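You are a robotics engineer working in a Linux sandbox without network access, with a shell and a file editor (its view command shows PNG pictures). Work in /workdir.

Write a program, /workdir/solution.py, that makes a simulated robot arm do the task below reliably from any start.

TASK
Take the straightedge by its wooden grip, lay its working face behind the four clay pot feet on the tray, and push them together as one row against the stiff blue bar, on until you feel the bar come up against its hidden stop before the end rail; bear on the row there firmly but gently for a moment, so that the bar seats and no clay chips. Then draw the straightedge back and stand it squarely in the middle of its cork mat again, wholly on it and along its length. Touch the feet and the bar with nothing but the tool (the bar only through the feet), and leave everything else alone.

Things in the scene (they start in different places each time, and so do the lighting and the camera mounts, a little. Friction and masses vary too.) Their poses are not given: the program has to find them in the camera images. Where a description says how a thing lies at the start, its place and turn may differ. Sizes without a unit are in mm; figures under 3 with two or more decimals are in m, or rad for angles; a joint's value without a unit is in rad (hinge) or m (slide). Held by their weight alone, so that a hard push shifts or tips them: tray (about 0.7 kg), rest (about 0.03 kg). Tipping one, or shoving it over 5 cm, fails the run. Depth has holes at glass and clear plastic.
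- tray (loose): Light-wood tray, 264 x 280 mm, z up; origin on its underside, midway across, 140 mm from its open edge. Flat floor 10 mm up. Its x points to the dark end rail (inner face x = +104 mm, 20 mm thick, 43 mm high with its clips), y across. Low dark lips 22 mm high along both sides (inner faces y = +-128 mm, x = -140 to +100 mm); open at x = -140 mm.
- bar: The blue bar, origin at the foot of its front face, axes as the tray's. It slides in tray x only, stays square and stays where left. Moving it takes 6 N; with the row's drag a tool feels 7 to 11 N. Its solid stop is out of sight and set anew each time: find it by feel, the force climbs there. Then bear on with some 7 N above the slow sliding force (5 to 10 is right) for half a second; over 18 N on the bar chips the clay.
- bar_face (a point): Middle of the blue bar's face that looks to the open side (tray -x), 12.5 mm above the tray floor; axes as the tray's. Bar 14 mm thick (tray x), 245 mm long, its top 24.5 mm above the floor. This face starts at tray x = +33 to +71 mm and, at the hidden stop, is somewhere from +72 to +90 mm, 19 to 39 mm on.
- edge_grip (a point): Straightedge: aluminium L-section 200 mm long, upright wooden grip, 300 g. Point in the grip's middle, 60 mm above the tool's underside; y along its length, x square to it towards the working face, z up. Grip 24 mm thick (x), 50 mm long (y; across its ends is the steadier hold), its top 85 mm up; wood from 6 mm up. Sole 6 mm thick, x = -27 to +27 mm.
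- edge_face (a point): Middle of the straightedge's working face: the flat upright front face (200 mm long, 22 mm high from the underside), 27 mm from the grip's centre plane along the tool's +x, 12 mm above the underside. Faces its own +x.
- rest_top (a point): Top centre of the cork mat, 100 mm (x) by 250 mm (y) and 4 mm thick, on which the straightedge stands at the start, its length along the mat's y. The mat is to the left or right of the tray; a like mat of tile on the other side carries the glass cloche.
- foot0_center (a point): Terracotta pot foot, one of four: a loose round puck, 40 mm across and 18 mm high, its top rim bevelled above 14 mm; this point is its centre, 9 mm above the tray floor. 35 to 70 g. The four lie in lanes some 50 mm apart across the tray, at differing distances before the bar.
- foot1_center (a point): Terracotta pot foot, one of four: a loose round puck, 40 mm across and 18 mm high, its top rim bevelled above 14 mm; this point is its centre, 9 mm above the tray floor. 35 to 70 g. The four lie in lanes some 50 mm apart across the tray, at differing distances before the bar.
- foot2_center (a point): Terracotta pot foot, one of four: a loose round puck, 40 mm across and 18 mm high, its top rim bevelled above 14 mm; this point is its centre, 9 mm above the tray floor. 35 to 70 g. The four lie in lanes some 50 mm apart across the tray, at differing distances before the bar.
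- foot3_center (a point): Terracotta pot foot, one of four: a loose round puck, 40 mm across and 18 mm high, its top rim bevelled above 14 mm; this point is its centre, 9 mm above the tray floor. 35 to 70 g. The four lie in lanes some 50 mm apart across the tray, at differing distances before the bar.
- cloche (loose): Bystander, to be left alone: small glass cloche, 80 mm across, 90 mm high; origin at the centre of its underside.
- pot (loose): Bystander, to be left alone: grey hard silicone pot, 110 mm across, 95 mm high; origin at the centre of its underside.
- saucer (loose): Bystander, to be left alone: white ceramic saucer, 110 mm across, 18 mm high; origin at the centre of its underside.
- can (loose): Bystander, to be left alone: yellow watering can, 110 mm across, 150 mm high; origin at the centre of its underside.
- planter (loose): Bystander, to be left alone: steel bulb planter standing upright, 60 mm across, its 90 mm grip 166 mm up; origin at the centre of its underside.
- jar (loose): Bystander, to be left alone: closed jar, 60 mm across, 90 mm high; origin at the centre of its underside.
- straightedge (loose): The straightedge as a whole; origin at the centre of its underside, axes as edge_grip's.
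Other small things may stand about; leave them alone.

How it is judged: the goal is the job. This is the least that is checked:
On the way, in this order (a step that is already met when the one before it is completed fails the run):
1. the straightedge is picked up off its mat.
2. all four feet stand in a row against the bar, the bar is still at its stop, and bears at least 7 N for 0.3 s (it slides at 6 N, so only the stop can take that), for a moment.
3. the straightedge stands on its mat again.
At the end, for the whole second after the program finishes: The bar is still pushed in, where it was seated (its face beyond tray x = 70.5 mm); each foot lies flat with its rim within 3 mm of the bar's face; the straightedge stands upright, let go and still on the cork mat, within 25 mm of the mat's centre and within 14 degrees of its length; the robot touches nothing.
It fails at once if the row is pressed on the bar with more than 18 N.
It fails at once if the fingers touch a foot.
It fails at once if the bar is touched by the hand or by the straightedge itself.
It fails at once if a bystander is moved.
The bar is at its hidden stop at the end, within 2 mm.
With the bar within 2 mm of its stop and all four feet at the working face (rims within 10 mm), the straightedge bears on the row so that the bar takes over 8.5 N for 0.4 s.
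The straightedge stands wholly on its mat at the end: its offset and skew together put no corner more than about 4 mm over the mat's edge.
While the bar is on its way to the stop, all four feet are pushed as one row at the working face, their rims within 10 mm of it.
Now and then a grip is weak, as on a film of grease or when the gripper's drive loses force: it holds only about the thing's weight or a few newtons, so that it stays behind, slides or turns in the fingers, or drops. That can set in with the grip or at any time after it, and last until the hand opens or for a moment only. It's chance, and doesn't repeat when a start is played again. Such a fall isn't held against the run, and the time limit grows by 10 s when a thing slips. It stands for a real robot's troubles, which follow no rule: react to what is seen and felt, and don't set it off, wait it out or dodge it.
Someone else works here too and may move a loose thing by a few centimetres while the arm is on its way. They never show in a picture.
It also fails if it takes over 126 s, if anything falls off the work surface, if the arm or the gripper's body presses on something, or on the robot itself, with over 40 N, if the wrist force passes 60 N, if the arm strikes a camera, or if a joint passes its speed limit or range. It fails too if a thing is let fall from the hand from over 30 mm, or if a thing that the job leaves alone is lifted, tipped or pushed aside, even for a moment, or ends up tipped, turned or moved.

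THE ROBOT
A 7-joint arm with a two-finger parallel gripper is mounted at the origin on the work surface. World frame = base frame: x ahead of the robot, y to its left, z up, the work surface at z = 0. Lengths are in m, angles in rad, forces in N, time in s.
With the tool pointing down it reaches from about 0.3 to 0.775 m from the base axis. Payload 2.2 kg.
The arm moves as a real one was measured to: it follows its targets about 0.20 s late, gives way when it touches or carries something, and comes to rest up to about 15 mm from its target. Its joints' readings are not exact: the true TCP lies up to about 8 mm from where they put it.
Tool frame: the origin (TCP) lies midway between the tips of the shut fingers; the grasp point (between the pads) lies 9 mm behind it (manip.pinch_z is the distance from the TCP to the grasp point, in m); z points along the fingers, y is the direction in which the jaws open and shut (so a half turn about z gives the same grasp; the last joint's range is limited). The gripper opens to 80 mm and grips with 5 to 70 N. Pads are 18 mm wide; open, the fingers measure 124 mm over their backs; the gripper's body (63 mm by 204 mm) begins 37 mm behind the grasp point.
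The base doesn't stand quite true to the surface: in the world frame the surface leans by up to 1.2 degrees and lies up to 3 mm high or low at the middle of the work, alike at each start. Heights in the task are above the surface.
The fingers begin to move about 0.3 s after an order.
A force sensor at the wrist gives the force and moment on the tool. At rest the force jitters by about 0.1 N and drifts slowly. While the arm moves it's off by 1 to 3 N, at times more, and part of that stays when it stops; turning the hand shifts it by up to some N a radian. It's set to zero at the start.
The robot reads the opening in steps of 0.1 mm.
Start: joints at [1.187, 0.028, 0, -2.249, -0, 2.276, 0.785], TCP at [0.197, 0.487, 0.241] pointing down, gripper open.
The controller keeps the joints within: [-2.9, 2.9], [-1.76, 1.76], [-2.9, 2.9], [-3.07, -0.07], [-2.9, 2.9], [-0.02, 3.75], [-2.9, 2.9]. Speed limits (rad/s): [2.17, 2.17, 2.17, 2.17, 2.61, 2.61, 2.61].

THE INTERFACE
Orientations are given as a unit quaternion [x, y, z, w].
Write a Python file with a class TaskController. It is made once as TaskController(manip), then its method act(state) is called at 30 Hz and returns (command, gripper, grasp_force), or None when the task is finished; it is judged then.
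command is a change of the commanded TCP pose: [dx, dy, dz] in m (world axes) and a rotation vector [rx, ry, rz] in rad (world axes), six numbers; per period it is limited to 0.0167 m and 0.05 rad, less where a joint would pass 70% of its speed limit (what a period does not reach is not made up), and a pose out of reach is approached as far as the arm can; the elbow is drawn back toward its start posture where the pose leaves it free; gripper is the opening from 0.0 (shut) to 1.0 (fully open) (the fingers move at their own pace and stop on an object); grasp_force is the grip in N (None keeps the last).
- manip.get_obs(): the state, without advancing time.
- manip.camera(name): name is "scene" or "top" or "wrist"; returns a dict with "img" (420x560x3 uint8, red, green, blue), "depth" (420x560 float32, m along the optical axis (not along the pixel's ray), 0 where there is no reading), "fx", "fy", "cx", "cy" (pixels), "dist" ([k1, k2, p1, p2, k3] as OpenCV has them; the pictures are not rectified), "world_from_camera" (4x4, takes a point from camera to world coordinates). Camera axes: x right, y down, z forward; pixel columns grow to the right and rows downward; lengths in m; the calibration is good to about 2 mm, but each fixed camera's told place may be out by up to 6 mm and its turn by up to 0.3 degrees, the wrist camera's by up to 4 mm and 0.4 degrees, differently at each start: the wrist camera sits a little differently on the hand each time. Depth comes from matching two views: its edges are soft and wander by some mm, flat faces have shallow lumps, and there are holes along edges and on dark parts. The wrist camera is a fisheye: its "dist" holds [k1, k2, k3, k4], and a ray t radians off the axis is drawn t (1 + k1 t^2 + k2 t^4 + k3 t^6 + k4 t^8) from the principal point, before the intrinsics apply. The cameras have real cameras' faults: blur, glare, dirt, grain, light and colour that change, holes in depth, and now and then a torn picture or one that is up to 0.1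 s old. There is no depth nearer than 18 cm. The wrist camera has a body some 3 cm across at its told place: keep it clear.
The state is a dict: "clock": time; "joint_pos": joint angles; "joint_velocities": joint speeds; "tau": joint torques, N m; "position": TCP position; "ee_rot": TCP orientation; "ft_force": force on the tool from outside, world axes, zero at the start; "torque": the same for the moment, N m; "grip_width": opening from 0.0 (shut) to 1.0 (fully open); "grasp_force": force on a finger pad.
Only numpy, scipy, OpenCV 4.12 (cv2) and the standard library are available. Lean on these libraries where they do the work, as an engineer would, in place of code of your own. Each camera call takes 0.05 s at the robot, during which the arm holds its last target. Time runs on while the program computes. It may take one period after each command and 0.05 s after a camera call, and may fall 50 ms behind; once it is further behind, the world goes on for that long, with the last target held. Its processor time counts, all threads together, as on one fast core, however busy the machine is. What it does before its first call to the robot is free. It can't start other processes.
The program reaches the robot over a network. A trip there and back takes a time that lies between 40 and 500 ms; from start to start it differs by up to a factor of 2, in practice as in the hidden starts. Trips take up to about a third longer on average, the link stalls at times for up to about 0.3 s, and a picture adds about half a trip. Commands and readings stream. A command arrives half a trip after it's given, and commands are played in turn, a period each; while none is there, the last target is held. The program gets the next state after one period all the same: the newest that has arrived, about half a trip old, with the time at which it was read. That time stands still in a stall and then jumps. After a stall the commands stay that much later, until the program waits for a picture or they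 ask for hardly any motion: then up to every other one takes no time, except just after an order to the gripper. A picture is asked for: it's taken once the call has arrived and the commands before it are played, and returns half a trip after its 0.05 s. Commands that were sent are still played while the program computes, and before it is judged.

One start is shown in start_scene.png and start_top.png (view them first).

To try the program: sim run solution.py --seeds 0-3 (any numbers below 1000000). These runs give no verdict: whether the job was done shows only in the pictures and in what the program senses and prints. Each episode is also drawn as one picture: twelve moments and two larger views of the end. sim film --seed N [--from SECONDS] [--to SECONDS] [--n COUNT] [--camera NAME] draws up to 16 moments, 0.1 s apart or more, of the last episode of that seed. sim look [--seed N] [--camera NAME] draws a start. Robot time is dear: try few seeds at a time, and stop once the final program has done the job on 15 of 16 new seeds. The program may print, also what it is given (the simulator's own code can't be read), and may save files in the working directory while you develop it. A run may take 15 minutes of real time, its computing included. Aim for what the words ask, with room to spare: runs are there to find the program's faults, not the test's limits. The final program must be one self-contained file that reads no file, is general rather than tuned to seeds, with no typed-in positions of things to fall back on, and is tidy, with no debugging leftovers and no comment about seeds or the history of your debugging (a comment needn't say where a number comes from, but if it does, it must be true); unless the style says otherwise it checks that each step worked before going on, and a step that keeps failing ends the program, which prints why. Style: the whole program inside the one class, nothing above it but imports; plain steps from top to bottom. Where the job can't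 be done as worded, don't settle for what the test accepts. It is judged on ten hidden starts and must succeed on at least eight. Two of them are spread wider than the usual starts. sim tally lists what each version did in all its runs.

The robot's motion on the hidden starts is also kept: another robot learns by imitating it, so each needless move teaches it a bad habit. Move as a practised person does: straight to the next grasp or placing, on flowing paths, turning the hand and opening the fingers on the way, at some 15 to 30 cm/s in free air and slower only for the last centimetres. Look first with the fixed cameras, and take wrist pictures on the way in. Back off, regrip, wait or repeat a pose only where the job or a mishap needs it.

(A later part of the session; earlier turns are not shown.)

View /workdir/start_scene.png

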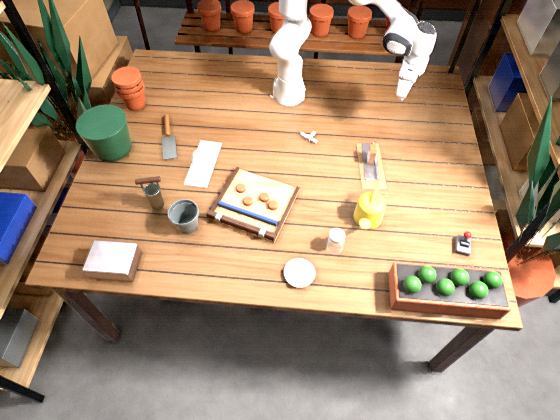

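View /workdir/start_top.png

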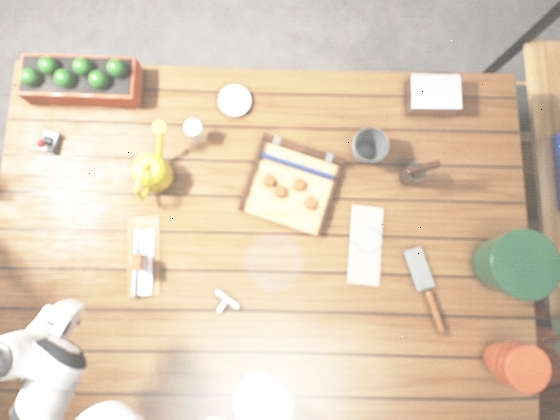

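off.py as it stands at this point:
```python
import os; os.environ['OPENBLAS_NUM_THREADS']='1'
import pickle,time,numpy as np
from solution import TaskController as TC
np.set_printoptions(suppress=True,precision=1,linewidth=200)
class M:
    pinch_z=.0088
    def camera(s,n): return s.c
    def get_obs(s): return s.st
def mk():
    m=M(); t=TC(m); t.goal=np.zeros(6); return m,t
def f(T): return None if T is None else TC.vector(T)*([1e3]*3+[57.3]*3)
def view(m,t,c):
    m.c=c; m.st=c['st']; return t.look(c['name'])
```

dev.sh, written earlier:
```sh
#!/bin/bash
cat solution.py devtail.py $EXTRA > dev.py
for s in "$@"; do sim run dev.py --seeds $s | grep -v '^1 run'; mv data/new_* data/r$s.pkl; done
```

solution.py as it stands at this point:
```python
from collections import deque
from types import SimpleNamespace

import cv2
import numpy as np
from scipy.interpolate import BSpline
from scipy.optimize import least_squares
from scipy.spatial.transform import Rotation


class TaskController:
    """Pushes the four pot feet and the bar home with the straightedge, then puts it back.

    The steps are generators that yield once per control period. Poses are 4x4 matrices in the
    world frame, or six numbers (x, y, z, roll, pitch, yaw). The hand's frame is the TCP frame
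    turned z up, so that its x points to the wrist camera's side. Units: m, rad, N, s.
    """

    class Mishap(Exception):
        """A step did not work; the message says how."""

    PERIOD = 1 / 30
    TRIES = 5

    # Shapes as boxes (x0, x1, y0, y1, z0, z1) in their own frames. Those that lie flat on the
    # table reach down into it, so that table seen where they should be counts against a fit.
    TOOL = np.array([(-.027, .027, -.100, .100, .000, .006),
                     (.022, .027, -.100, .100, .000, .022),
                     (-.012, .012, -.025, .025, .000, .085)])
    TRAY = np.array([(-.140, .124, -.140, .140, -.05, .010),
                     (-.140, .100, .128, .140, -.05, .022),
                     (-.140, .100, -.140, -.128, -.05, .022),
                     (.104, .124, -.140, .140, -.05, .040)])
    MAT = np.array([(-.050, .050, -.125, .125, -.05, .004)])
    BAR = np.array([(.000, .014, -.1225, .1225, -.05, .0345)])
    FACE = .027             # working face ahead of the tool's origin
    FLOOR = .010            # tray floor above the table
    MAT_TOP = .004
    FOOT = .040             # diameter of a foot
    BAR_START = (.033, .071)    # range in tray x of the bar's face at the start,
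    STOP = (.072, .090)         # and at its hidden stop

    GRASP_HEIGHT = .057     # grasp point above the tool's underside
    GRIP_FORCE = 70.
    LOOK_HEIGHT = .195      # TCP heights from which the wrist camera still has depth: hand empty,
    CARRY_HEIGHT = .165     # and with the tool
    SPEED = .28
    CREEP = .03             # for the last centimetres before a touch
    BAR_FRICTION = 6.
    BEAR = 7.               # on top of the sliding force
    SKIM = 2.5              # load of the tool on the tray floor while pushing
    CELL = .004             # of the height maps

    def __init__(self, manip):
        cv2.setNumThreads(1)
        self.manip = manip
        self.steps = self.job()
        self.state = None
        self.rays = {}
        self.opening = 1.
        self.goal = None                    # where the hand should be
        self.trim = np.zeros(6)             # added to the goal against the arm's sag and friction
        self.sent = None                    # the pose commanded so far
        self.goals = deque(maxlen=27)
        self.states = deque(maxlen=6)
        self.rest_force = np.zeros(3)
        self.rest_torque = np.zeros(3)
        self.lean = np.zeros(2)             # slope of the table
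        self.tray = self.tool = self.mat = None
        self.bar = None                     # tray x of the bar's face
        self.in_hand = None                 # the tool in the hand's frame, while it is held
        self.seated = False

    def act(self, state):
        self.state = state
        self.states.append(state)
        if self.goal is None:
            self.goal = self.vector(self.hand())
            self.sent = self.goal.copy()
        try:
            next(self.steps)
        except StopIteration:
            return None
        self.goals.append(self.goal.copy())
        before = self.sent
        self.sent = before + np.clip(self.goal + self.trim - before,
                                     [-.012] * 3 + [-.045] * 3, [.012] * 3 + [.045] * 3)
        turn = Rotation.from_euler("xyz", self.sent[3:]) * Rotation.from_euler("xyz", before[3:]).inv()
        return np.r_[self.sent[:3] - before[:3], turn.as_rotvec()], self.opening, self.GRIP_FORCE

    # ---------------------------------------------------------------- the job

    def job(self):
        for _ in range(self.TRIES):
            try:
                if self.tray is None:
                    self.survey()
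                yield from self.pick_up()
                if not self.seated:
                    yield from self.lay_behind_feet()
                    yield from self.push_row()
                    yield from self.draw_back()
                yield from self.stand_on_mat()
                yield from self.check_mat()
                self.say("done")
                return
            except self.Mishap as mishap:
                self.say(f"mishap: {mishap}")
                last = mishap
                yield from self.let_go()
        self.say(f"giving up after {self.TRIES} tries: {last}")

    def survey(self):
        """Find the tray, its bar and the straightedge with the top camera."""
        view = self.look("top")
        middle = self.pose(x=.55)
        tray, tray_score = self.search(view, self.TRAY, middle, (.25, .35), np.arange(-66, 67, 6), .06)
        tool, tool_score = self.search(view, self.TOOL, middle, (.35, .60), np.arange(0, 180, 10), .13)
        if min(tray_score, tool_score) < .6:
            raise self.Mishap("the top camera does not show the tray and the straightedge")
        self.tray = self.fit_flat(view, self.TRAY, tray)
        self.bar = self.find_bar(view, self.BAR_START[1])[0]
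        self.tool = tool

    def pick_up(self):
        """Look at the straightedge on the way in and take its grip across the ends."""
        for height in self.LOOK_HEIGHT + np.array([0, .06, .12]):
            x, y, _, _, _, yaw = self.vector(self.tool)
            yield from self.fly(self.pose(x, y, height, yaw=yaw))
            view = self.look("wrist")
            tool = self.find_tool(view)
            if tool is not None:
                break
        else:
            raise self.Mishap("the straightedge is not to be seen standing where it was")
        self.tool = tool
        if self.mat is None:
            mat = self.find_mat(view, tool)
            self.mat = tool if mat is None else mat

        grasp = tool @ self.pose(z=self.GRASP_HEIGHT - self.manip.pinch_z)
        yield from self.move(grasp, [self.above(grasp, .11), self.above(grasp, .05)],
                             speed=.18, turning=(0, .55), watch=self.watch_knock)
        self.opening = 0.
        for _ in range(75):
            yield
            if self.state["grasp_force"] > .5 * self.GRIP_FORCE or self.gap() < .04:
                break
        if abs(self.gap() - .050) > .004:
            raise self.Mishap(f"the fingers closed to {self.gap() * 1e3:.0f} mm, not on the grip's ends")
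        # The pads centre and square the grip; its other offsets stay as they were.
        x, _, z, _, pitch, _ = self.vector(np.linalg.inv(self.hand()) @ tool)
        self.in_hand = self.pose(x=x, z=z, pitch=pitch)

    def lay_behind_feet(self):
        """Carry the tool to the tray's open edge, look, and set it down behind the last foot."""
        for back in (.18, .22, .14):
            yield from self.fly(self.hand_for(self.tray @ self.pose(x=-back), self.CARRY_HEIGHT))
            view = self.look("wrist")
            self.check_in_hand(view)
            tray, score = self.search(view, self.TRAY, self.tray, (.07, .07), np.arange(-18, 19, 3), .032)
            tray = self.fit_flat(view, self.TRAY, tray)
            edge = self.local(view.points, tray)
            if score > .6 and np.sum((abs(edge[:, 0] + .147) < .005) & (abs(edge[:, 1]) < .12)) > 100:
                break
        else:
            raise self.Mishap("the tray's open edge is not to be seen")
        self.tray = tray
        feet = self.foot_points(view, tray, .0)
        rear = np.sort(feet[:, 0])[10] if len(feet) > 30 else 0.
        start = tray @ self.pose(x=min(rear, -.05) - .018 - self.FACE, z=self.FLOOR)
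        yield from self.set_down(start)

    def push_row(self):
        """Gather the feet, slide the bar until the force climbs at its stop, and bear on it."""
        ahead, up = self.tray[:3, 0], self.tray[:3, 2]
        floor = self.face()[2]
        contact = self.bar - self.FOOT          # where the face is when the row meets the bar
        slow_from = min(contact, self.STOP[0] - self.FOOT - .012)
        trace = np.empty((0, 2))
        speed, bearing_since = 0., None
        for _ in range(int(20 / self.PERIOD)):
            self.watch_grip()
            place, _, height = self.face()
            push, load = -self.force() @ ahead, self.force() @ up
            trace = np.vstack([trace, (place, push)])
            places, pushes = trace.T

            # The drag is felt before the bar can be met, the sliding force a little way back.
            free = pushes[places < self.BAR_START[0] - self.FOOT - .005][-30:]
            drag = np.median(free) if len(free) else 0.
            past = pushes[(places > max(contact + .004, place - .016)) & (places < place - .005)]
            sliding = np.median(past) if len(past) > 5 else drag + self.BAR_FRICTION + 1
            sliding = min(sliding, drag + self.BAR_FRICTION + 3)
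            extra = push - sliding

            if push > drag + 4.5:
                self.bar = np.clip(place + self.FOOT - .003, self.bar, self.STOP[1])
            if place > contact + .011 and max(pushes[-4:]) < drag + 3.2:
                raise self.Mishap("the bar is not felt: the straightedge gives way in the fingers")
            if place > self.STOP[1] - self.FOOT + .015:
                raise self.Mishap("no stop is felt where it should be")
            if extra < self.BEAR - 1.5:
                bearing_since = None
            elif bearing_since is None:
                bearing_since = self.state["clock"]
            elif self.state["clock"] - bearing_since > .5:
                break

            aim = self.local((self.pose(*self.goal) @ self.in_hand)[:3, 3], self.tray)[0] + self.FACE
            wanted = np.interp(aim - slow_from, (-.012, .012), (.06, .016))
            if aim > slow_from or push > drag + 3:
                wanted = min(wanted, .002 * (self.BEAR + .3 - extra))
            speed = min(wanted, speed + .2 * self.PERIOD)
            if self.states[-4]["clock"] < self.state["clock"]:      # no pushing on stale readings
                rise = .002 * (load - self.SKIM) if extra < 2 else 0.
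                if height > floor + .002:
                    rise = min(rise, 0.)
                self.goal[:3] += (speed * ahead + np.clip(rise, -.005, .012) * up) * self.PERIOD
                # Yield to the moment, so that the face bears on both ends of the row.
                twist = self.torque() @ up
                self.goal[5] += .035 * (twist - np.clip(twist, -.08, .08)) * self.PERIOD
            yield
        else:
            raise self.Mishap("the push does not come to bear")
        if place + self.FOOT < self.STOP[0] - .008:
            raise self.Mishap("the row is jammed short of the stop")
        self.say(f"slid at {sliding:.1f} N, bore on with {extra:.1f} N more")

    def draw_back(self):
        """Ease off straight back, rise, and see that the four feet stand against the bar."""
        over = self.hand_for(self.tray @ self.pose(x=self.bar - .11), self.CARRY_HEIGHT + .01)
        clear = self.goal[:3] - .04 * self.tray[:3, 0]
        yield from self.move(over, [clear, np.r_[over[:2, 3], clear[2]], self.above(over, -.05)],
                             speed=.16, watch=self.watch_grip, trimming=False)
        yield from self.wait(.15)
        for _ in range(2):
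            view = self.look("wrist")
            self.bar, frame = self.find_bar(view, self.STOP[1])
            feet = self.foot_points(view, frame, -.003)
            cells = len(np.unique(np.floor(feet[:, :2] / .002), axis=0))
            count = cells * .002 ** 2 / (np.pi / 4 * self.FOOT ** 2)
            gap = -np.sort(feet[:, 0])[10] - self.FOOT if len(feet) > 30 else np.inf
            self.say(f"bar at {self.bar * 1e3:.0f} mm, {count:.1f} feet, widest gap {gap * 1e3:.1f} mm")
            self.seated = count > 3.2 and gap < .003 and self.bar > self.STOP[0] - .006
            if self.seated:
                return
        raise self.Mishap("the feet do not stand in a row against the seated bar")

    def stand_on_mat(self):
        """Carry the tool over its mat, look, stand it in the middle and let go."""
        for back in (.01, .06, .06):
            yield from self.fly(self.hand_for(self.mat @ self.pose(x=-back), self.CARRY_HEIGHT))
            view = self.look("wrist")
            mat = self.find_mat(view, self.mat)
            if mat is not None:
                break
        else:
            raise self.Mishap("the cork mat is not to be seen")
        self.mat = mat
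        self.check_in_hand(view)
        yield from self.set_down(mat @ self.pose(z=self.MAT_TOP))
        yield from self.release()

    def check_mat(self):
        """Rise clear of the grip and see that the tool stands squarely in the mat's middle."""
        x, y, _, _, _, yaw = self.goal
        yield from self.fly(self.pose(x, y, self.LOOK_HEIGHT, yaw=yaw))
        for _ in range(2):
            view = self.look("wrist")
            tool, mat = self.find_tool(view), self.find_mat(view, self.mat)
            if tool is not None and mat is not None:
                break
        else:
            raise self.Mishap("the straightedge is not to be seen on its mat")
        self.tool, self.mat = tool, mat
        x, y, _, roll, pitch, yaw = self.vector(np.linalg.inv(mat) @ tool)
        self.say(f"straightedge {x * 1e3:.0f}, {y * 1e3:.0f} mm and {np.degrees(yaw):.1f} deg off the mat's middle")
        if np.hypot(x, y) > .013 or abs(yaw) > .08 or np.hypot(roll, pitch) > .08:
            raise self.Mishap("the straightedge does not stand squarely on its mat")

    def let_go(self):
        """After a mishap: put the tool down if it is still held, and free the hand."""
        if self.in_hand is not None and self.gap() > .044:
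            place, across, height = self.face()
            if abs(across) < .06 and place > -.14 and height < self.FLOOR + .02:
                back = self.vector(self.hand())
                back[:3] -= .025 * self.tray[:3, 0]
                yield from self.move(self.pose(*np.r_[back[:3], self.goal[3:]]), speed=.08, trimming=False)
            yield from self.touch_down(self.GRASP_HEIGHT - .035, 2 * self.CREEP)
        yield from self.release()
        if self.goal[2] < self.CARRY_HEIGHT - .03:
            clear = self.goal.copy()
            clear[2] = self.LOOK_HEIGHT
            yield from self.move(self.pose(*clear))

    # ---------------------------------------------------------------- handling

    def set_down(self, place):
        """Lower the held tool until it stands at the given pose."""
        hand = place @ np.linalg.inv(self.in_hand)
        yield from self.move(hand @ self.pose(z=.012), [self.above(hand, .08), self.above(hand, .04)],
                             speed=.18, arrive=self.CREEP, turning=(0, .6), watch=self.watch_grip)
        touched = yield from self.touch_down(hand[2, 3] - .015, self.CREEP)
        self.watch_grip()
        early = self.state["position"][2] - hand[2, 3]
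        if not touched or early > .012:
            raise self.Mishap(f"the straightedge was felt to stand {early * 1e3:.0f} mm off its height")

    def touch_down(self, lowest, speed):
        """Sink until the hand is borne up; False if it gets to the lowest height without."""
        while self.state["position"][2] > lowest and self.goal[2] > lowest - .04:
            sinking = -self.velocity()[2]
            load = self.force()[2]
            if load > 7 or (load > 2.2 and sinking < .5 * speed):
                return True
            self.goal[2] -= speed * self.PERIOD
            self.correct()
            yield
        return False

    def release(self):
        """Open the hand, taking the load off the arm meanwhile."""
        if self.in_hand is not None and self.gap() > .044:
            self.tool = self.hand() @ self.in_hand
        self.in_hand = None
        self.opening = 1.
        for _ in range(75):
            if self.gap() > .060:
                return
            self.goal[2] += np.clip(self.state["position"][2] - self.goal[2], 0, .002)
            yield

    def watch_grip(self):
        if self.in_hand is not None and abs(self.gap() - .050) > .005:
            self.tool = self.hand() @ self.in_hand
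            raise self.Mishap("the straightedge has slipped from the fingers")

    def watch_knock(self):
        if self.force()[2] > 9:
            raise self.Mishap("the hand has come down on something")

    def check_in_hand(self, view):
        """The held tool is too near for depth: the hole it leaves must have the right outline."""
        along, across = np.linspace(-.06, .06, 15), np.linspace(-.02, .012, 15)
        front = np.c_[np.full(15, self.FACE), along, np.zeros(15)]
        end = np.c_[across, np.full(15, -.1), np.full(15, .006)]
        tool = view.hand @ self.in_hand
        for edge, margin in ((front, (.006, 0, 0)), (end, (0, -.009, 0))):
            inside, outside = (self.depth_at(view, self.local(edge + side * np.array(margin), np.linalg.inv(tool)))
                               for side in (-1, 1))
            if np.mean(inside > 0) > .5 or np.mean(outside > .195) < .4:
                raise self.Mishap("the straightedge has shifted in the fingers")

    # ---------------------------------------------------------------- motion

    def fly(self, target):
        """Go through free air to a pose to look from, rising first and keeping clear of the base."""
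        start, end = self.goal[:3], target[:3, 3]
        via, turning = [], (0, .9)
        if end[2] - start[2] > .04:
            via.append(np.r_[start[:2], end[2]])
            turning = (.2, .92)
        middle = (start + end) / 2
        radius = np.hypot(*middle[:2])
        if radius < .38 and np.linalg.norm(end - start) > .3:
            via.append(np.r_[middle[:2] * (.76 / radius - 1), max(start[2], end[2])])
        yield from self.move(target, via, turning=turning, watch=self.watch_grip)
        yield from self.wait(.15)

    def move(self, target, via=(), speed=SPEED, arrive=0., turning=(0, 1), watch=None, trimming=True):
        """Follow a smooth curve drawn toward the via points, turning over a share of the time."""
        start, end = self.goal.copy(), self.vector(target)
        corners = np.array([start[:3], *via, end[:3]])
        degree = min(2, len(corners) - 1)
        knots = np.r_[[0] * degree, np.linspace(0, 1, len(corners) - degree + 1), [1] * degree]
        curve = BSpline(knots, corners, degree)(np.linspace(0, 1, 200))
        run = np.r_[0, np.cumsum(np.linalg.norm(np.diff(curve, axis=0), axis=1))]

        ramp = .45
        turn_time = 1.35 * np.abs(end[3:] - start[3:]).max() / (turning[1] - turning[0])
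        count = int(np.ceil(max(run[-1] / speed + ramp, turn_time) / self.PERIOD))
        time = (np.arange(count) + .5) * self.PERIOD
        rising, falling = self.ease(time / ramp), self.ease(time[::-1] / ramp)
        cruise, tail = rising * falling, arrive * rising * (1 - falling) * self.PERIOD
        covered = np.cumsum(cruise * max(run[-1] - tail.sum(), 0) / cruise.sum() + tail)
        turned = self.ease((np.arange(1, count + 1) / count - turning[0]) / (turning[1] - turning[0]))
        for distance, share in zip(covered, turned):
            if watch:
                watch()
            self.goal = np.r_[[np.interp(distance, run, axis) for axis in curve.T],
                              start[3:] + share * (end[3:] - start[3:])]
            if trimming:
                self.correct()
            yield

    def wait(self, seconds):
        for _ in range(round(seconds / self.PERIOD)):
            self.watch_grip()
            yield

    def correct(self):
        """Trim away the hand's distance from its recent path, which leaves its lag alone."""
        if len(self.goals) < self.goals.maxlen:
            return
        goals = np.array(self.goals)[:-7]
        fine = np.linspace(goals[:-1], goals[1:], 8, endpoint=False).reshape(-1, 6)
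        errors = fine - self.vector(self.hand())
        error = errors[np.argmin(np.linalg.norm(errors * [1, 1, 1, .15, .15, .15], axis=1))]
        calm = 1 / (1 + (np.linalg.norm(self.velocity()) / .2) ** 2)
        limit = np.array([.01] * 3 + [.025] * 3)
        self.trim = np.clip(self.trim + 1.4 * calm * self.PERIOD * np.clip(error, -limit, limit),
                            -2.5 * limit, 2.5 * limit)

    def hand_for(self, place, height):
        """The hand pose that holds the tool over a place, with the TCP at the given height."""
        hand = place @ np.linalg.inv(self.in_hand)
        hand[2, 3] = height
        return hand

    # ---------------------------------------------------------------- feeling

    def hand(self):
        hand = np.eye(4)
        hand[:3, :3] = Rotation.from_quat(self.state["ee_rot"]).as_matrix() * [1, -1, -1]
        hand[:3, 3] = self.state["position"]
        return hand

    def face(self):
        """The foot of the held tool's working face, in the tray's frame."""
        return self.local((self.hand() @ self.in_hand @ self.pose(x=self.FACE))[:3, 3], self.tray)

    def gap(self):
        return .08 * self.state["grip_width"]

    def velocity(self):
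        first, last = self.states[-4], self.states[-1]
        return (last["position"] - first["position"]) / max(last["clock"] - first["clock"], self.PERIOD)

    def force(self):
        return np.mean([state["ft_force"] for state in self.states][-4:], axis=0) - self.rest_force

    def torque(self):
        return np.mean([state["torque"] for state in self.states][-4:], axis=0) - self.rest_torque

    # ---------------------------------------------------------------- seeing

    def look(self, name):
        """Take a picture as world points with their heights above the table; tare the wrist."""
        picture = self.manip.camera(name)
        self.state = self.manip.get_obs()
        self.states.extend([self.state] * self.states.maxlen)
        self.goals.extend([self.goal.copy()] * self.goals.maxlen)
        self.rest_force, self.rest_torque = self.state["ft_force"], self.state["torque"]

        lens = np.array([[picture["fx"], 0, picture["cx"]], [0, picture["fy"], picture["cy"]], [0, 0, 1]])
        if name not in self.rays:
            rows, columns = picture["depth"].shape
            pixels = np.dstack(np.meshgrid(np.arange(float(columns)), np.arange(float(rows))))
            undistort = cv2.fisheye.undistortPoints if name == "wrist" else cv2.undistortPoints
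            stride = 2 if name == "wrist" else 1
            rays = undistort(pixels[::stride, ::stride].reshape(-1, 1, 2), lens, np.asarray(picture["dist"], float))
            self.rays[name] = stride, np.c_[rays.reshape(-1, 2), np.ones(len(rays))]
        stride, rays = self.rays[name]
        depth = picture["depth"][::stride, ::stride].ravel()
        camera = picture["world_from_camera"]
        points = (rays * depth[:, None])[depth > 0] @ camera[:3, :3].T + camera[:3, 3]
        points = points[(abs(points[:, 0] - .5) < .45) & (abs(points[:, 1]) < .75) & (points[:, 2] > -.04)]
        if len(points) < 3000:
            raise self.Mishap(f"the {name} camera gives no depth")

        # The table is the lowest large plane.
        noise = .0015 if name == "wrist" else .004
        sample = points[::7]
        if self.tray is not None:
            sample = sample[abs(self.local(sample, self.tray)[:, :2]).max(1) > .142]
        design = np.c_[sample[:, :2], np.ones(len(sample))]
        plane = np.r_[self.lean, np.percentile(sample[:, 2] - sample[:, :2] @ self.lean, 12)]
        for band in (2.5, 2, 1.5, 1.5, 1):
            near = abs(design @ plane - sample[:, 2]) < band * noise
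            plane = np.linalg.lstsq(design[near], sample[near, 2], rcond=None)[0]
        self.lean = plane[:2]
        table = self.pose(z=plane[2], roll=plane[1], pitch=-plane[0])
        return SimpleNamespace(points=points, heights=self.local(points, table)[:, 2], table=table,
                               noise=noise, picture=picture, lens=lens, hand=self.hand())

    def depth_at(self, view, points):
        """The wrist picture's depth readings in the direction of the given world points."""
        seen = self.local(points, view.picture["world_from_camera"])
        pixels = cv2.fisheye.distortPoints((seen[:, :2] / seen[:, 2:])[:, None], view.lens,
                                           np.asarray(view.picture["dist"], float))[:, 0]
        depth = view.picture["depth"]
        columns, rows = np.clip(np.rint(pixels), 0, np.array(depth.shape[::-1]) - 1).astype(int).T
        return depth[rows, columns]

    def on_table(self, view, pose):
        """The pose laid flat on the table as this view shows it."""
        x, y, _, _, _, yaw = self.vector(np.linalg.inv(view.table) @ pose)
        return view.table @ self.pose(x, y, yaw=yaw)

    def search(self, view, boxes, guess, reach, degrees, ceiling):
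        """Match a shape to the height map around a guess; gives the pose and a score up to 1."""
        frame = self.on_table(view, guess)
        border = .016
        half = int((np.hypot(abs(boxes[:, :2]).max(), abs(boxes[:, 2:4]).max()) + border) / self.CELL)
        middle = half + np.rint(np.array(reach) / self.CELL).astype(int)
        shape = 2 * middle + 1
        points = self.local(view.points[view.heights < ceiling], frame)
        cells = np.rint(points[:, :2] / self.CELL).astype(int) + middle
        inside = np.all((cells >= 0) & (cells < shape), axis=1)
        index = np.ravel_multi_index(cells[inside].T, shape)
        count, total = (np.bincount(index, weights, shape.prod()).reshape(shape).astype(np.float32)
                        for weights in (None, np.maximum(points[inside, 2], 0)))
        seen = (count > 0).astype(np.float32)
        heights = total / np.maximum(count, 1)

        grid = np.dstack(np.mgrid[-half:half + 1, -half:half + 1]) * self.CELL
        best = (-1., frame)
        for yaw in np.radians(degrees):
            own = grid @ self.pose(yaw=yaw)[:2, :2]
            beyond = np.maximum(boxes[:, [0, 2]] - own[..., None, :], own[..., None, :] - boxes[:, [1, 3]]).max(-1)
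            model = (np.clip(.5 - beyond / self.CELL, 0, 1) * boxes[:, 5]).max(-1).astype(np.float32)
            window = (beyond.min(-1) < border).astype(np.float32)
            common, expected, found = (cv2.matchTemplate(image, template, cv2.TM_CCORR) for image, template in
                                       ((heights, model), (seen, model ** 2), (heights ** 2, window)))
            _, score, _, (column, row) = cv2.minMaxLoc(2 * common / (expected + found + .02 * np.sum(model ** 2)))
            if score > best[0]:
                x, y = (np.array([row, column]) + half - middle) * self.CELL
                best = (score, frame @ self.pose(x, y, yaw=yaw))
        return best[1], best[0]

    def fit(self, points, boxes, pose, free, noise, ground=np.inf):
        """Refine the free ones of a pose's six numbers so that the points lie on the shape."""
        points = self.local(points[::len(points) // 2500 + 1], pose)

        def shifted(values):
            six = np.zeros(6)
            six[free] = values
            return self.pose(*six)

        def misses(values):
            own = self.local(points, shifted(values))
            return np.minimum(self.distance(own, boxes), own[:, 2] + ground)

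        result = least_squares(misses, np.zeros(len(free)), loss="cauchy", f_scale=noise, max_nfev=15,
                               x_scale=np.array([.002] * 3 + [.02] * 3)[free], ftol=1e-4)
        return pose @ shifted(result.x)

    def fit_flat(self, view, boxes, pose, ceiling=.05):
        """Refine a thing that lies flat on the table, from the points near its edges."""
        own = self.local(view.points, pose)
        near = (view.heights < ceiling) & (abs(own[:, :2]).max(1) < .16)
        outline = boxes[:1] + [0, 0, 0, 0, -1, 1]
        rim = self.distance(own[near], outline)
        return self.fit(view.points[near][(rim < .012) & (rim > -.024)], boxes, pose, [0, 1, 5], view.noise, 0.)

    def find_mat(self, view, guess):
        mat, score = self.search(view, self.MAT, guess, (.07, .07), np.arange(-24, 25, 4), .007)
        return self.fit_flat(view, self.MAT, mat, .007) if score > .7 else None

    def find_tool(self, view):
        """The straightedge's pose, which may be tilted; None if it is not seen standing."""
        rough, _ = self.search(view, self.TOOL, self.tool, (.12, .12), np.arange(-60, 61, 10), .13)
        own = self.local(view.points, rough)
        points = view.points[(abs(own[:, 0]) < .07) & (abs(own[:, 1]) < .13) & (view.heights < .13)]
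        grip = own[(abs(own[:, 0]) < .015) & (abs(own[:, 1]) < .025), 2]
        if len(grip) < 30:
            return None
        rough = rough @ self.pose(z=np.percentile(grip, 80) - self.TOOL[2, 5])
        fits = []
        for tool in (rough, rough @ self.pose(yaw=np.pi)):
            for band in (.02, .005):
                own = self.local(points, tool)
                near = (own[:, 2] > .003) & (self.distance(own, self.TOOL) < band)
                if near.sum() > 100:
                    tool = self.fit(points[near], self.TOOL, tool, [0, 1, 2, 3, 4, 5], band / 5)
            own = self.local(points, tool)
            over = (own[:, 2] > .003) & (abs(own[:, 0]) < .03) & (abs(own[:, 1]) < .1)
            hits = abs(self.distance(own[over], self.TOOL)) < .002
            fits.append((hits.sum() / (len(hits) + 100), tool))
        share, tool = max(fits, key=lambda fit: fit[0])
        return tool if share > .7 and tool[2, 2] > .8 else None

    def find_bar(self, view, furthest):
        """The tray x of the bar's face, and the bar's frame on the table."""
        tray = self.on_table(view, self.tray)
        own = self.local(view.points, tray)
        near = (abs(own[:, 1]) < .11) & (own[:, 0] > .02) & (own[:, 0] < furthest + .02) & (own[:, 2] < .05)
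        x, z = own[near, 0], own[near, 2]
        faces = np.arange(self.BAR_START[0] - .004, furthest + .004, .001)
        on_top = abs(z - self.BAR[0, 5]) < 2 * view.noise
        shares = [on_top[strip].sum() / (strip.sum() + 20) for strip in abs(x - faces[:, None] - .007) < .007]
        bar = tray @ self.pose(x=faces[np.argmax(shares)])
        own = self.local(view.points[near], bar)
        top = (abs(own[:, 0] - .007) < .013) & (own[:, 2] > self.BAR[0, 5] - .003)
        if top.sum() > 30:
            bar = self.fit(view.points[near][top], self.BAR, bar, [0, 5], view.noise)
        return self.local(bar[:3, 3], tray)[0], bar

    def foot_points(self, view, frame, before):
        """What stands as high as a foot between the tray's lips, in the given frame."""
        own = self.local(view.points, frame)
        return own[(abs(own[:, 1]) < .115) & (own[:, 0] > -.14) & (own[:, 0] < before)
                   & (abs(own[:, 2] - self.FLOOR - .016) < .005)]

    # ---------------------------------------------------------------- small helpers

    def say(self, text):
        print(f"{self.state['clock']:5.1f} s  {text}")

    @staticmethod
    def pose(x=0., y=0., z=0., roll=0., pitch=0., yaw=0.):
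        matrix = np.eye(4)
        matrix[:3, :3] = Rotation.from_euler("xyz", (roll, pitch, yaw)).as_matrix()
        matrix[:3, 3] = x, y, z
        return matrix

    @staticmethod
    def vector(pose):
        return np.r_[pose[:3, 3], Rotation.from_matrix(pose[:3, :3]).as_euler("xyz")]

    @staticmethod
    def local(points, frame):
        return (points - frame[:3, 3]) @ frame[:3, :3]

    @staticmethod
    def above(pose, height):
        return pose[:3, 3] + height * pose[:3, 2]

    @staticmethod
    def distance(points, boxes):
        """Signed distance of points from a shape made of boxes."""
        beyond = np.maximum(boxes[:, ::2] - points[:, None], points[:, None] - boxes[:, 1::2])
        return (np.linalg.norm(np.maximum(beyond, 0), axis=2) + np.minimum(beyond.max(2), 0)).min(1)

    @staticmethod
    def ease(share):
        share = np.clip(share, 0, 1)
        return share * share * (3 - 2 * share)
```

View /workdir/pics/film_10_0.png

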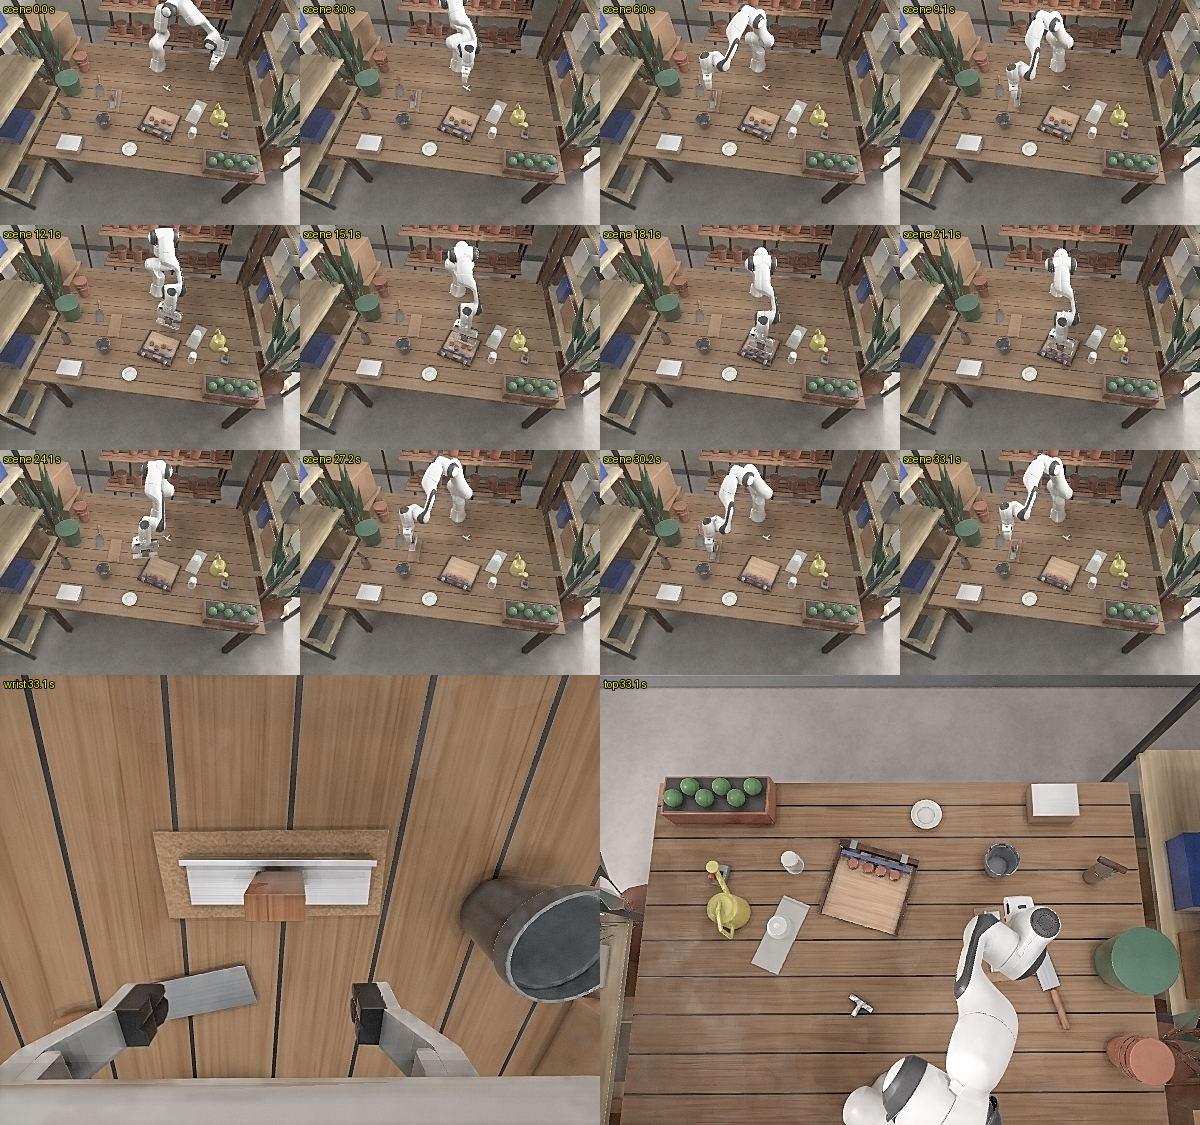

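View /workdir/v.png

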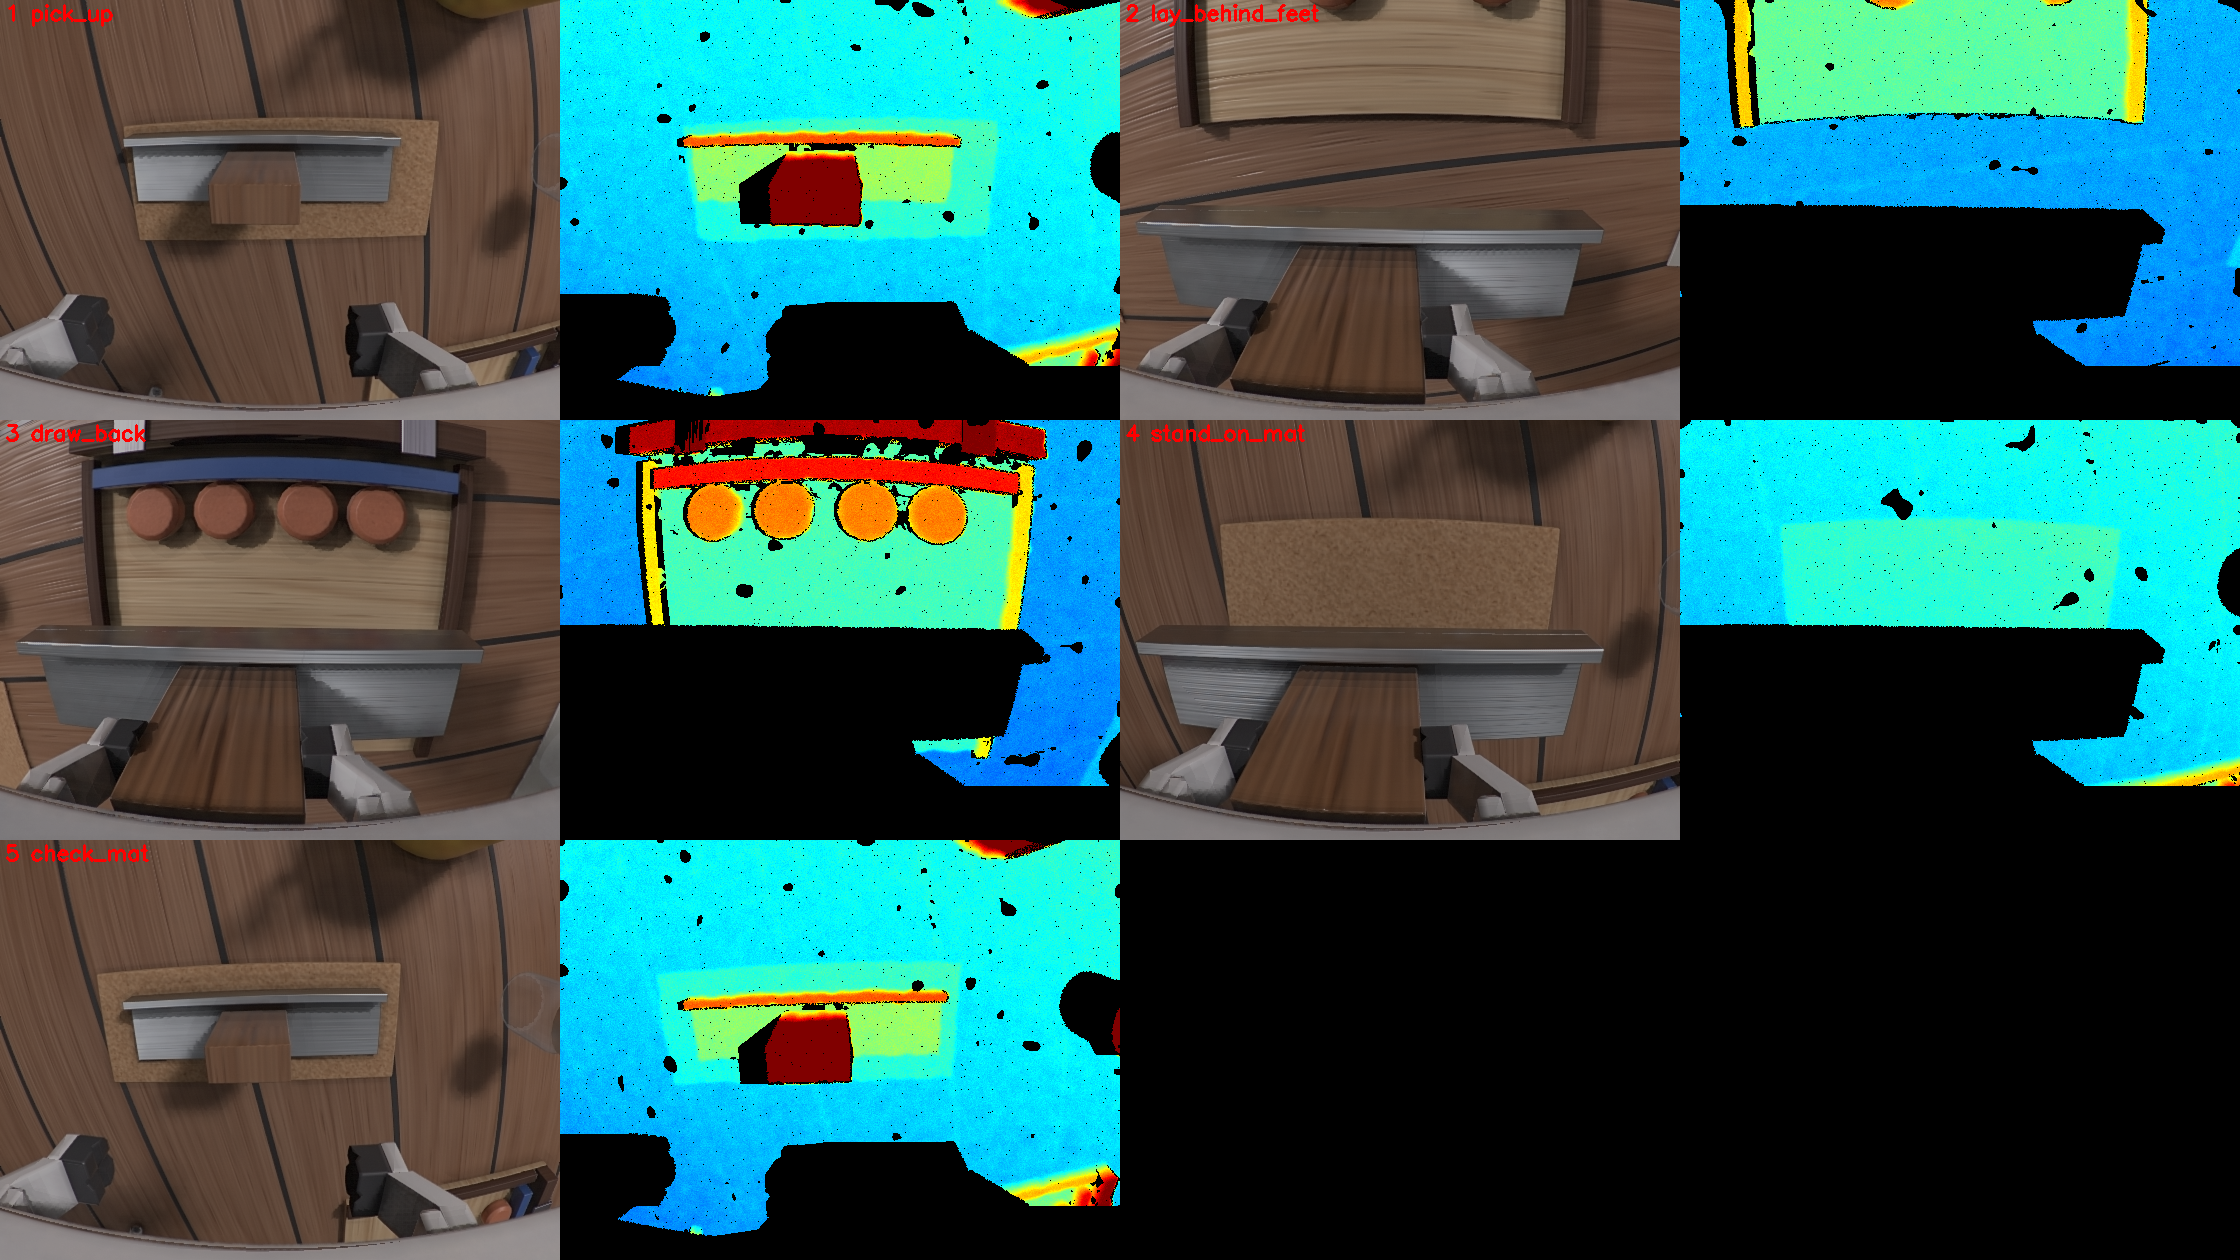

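```bash
cd /workdir; python3 - <<'E'
s=open('solution.py').read()
def rep(a,b):
    global s
    assert s.count(a)==1,(s.count(a),a); s=s.replace(a,b)
def between(a,b,new):
    global s
    i=s.index(a); j=s.index(b,i); s=s[:i]+new+s[j:]
rep("    CREEP = .03             # for the last centimetres before a touch\n","    CREEP = .012            # while feeling for a touch\n")
rep("self.goals = deque(maxlen=27)","self.history = deque(maxlen=33)     # of goal and trim")
rep("self.goals.append(self.goal.copy())","self.history.append(np.r_[self.goal, self.trim])")
rep("self.goals.extend([self.goal.copy()] * self.goals.maxlen)","self.history.extend([np.r_[self.goal, self.trim]] * self.history.maxlen)")
between("    def job(self):","    def survey",'''    def job(self):
        for _ in range(self.TRIES):
            try:
                if self.tray is None:
                    self.survey()
                yield from self.look_at_tool()
                if not (self.seated and self.stands_squarely()):
                    yield from self.pick_up()
                    if not self.seated:
                        yield from self.lay_behind_feet()
                        yield from self.push_row()
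                        yield from self.draw_back()
                    yield from self.stand_on_mat()
                    yield from self.look_at_tool()
                    if not self.stands_squarely():
                        raise self.Mishap("the straightedge does not stand squarely on its mat")
                self.say("done")
                return
            except self.Mishap as mishap:
                reason = str(mishap)
                self.say(f"mishap: {reason}")
                yield from self.let_go()
        self.say(f"giving up after {self.TRIES} tries: {reason}")

''')
between("    def pick_up(self):","        yield from self.move(grasp",'''    def look_at_tool(self):
        """Go over the straightedge with the open hand and find it, and its mat if that is near."""
        for height in self.LOOK_HEIGHT + np.array([0, .06, .12]):
            x, y, _, _, _, yaw = self.vector(self.tool)
            yield from self.fly(self.pose(x, y, height, yaw=yaw))
            view = self.look("wrist")
            tool = self.find_tool(view)
            if tool is not None:
                break
        else:
            raise self.Mishap("the straightedge is not to be seen standing where it was")
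        self.tool = tool
        if self.mat is None:
            self.mat = tool
        if np.linalg.norm(self.local(tool[:3, 3], self.mat)) < .08:
            mat = self.find_mat(view)
            self.mat = self.mat if mat is None else mat
        if abs(self.local(tool[:3, 3], self.tray)).max() < .14:
            self.seated = False                 # a fall on the tray may have upset the row

    def pick_up(self):
        """Take the grip across its ends, with the camera on the side of the working face."""
        grasp = self.tool @ self.pose(z=self.GRASP_HEIGHT - self.manip.pinch_z)
''')
rep("np.linalg.inv(self.hand()) @ tool)","np.linalg.inv(self.hand()) @ self.tool)")
rep("for _ in range(75):\n            yield\n","for _ in range(60):\n            yield\n")
rep("""        # The pads centre""","""        self.watch_pads()
        # The pads centre""")
between("            edge = self.local(view.points, tray)","    def push_row",'''            x, y, _ = self.local(view.points, tray).T
            if score > .6 and np.sum((abs(x + .147) < .005) & (abs(y) < .12)) > 100:
                break
        else:
            raise self.Mishap("the tray's open edge is not to be seen")
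        self.tray = tray
        # The floor is known to be free up to the last foot, or as far as the picture reaches.
        free = min(np.percentile(x[abs(y) < .1], 99), self.BAR_START[0] - 2 * self.FOOT)
        feet = self.foot_points(view, tray, free)
        if len(feet) > 30:
            free = np.sort(feet[:, 0])[10]
        yield from self.set_down(tray @ self.pose(x=free - .018 - self.FACE, z=self.FLOOR))

''')
rep("""        slow_from = min(contact, self.STOP[0] - self.FOOT - .012)
""","""        first_stop = self.STOP[0] - self.FOOT
""")
rep("""            self.watch_grip()
            place, _""","""            self.watch_grip()
            self.watch_pads()
            place, _""")
rep("- .005][-30:]","- .005][-20:]")
rep("bearing_since > .5:","bearing_since > .3:       # it lasts on until the arm responds")
between("            aim = self.local(","            speed = min(",'''            # Slow down for the bar; from where the stop may come, go by the force that is lacking.
            aim = self.local((self.pose(*self.goal) @ self.in_hand)[:3, 3], self.tray)[0] + self.FACE
            wanted = np.interp(aim - min(contact, first_stop - .008), (-.012, .012), (.06, .02))
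            if aim > first_stop + .008 or extra > 3:
                wanted = min(.012, .0014 * (self.BEAR - extra))
''')
rep("            mat = self.find_mat(view, self.mat)\n","            mat = self.find_mat(view)\n")
between("    def check_mat(self):","    # ---------------------------------------------------------------- handling",'''    def stands_squarely(self):
        x, y, _, roll, pitch, yaw = self.vector(np.linalg.inv(self.mat) @ self.tool)
        self.say(f"straightedge {x * 1e3:.0f}, {y * 1e3:.0f} mm and {np.degrees(yaw):.1f} deg off the mat's middle")
        return np.hypot(x, y) < .012 and abs(yaw) < .07 and np.hypot(roll, pitch) < .08

    def let_go(self):
        """After a mishap: put the tool down if it is still held, and free the hand."""
        if self.in_hand is not None and self.gap() > .044:
            place, across, height = self.face()
            if abs(across) < .06 and place > -.14 and height < self.FLOOR + .02:
                back = np.r_[self.state["position"] - .03 * self.tray[:3, 0], self.goal[3:]]
                yield from self.move(self.pose(*back), speed=.08, trimming=False)
                yield from self.wait(.4)
            standing = self.tray[2, 3] + self.GRASP_HEIGHT - self.manip.pinch_z
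            if self.goal[2] > standing + .05:
                low = self.pose(*self.goal[:2], standing + .035, *self.goal[3:])
                yield from self.move(low, speed=.15, arrive=2 * self.CREEP)
            yield from self.touch_down(standing, 2 * self.CREEP)
        yield from self.release()
        if self.goal[2] < self.CARRY_HEIGHT - .03:
            yield from self.move(self.pose(*self.goal[:2], self.LOOK_HEIGHT, *self.goal[3:]))

''')
between("        yield from self.move(hand @ self.pose(z=.012)","    def release",'''        yield from self.move(hand, [self.above(hand, .08), self.above(hand, .04)],
                             speed=.16, arrive=self.CREEP, turning=(0, .6), watch=self.watch_grip)
        touched = yield from self.touch_down(hand[2, 3], self.CREEP)
        self.watch_grip()
        early = self.state["position"][2] - hand[2, 3]
        if not touched or early > .012:
            raise self.Mishap(f"the straightedge was not felt to stand at its height ({early * 1e3:+.0f} mm)")

    def touch_down(self, height, speed):
        """Sink until the tool is borne up, as expected near the given TCP height; False if never."""
        while self.state["position"][2] > height - .015 and self.goal[2] > height - .05:
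            above = self.state["position"][2] - height
            if self.force()[2] > (2 if above < .005 else 5):
                return True
            self.goal[2] -= speed * self.PERIOD
            if above > .008:
                self.correct()
            yield
        return False

''')
rep("    def watch_knock(self):",'''    def watch_pads(self):
        if max(state["grasp_force"] for state in self.states) < .3 * self.GRIP_FORCE:
            raise self.Mishap("the gripper has lost its force")

    def watch_knock(self):''')
rep("""            via.append(np.r_[start[:2], end[2]])
""","""            via += [start + (0, 0, .04), np.r_[.88 * start[:2] + .12 * end[:2], end[2]]]
""")
rep("if end[2] - start[2] > .04:","if end[2] - start[2] > .05:")
rep("            self.watch_grip()\n            yield\n\n    def correct","            yield\n\n    def correct")
between("    def correct(self):","    def hand_for",'''    def correct(self):
        """Trim away the hand's distance from its recent path, which leaves its lag alone."""
        history = np.array(self.history)
        goals = history[:-7, :6]
        errors = np.linspace(goals[:-1], goals[1:], 8).reshape(-1, 6) - self.vector(self.hand())
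        error = errors[np.argmin(np.linalg.norm(errors * [1, 1, 1, .15, .15, .15], axis=1))]
        limit = np.array([.012] * 3 + [.025] * 3)
        # The hand answers to the trim of some 0.6 s ago, not yet to what was added since.
        needed = history[-18, 6:] + np.clip(error, -limit, limit)
        calm = 1 / (1 + (np.linalg.norm(self.velocity()) / .15) ** 2)
        self.trim = np.clip(self.trim + 2.2 * calm * self.PERIOD * (needed - self.trim), -2 * limit, 2 * limit)

''')
rep("""    def find_mat(self, view, guess):
        mat, score = self.search(view, self.MAT, guess,""","""    def find_mat(self, view):
        mat, score = self.search(view, self.MAT, self.mat,""")
rep('''        self.check_in_hand(view)
        yield from self.set_down(mat''','''        self.check_in_hand(view)
        yield from self.set_down(mat''')
rep('''        tool = view.hand @ self.in_hand
''','''        self.watch_grip()
        tool = view.hand @ self.in_hand
''')
open('solution.py','w').write(s)
E
cat > summ.py <<'E'
from off import *
import sys
for n in sys.argv[1:]:
    d=pickle.load(open(f'data/r{n}.pkl','rb')); L=d['log']; m,t=mk(); o=[]
    def err(s):
        t.state=s; return f(np.linalg.inv(t.pose(*s['goal']))@t.hand())
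    g=[s for s in L if s['tag']=='pick_up'][-1]; P=[s for s in L if s['tag']=='push_row']; D=[s for s in L if s['tag']=='draw_back']
    print(n,'grasp err',err(g),end=' ')
    if P:
        u=P[0]['tray'][:3,0]; F=np.array([-s['F']@u for s in P+D]); print('lay',err(P[0]),'Fz max %.1f'%max(s['F'][2] for s in P[:40]),'peak push %.1f'%F.max(),'Mz end %.2f'%P[-1]['M'][2],'stop %.1f'%(P[-1]['face'][0]*1e3+40),'push s %.1f'%(len(P)/30),end=' ')
    S=[s for s in L if s['tag']=='stand_on_mat']
    if S: print('mat',err(S[-1]),'Fz %.1f'%max(s['F'][2] for s in S[-30:]),end='')
    print()
E
./dev.sh 2 3 6 7; python3 summ.py 2 3 6 7
```

```text
seed 2: ran (30.99 s, 0.82 s of it while the program computed)
  peaks (forces smoothed over 0.04 s; joint_speed as a share of its limit): {'wrist_N': 14.02, 'joint_speed': 0.53}
  printed:
     20.0 s  slid at 7.5 N, bore on with 6.0 N more
     22.0 s  bar at 82 mm, 3.7 feet, widest gap -1.2 mm
     29.4 s  straightedge -0, -2 mm and 0.2 deg off the mat's middle
     29.4 s  done
seed 2 drawn, picture: /workdir/pics/film_12_2.png
seed 3: ran (32.37 s, 0.72 s of it while the program computed)
  peaks (forces smoothed over 0.04 s; joint_speed as a share of its limit): {'wrist_N': 14.66, 'joint_speed': 0.56}
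  printed:
     20.6 s  slid at 7.0 N, bore on with 6.4 N more
     22.9 s  bar at 92 mm, 3.8 feet, widest gap -0.5 mm
     30.7 s  straightedge 1, 2 mm and -0.1 deg off the mat's middle
     30.7 s  done
seed 3 drawn, picture: /workdir/pics/film_13_3.png
seed 6: ran (29.25 s, 0.77 s of it while the program computed)
  peaks (forces smoothed over 0.04 s; joint_speed as a share of its limit): {'wrist_N': 14.8, 'joint_speed': 0.33}
  printed:
     18.2 s  slid at 7.7 N, bore on with 6.2 N more
     20.4 s  bar at 74 mm, 3.7 feet, widest gap -1.7 mm
     27.6 s  straightedge 0, -7 mm and 0.9 deg off the mat's middle
     27.6 s  done
seed 6 drawn, picture: /workdir/pics/film_14_6.png
seed 7: ran (31.57 s, 0.78 s of it while the program computed)
  peaks (forces smoothed over 0.04 s; joint_speed as a share of its limit): {'wrist_N': 14.56, 'joint_speed': 0.51}
  printed:
     20.5 s  slid at 8.4 N, bore on with 5.9 N more
     22.6 s  bar at 75 mm, 3.8 feet, widest gap -1.4 mm
     29.9 s  straightedge 1, 0 mm and -0.7 deg off the mat's middle
     29.9 s  done
seed 7 drawn, picture: /workdir/pics/film_15_7.png
2 grasp err [ 0.5 -0.2 -0.7  0.5 -0.7  0.4] lay [-5.4 -0.2 11.8  0.1  0.1 -0.8] Fz max 4.8 peak push 14.0 Mz end -0.07 stop 79.7 push s 6.5 mat [-0.6 -0.7 -0.   0.3 -0.2  0.5] Fz 5.8
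3 grasp err [-0.3 -0.1 -0.7  0.2 -0.6 -0.1] lay [-4.9  0.7 13.3  0.2  1.  -0.9] Fz max 5.6 peak push 14.2 Mz end -0.10 stop 89.0 push s 7.4 mat [ 0.8  0.4 -0.  -0.6 -0.2 -0.2] Fz 6.4
6 grasp err [ 0.9  0.5  0.6  0.6  0.  -0.1] lay [-5.8  0.2 12.4 -0.2  0.1 -0.2] Fz max 4.4 peak push 14.5 Mz end -0.06 stop 74.3 push s 7.0 mat [-0.4 -3.5 -0.  -0.7  0.5  1.2] Fz 7.0
7 grasp err [ 0.3  1.  -1.1  0.4 -0.6  1.3] lay [-7.   0.1 12.5 -0.3  0.  -0.6] Fz max 4.9 peak push 14.7 Mz end 0.05 stop 72.5 push s 6.3 mat [ 0.   0.   0.   0.5 -0.2  0.5] Fz 2.4
```

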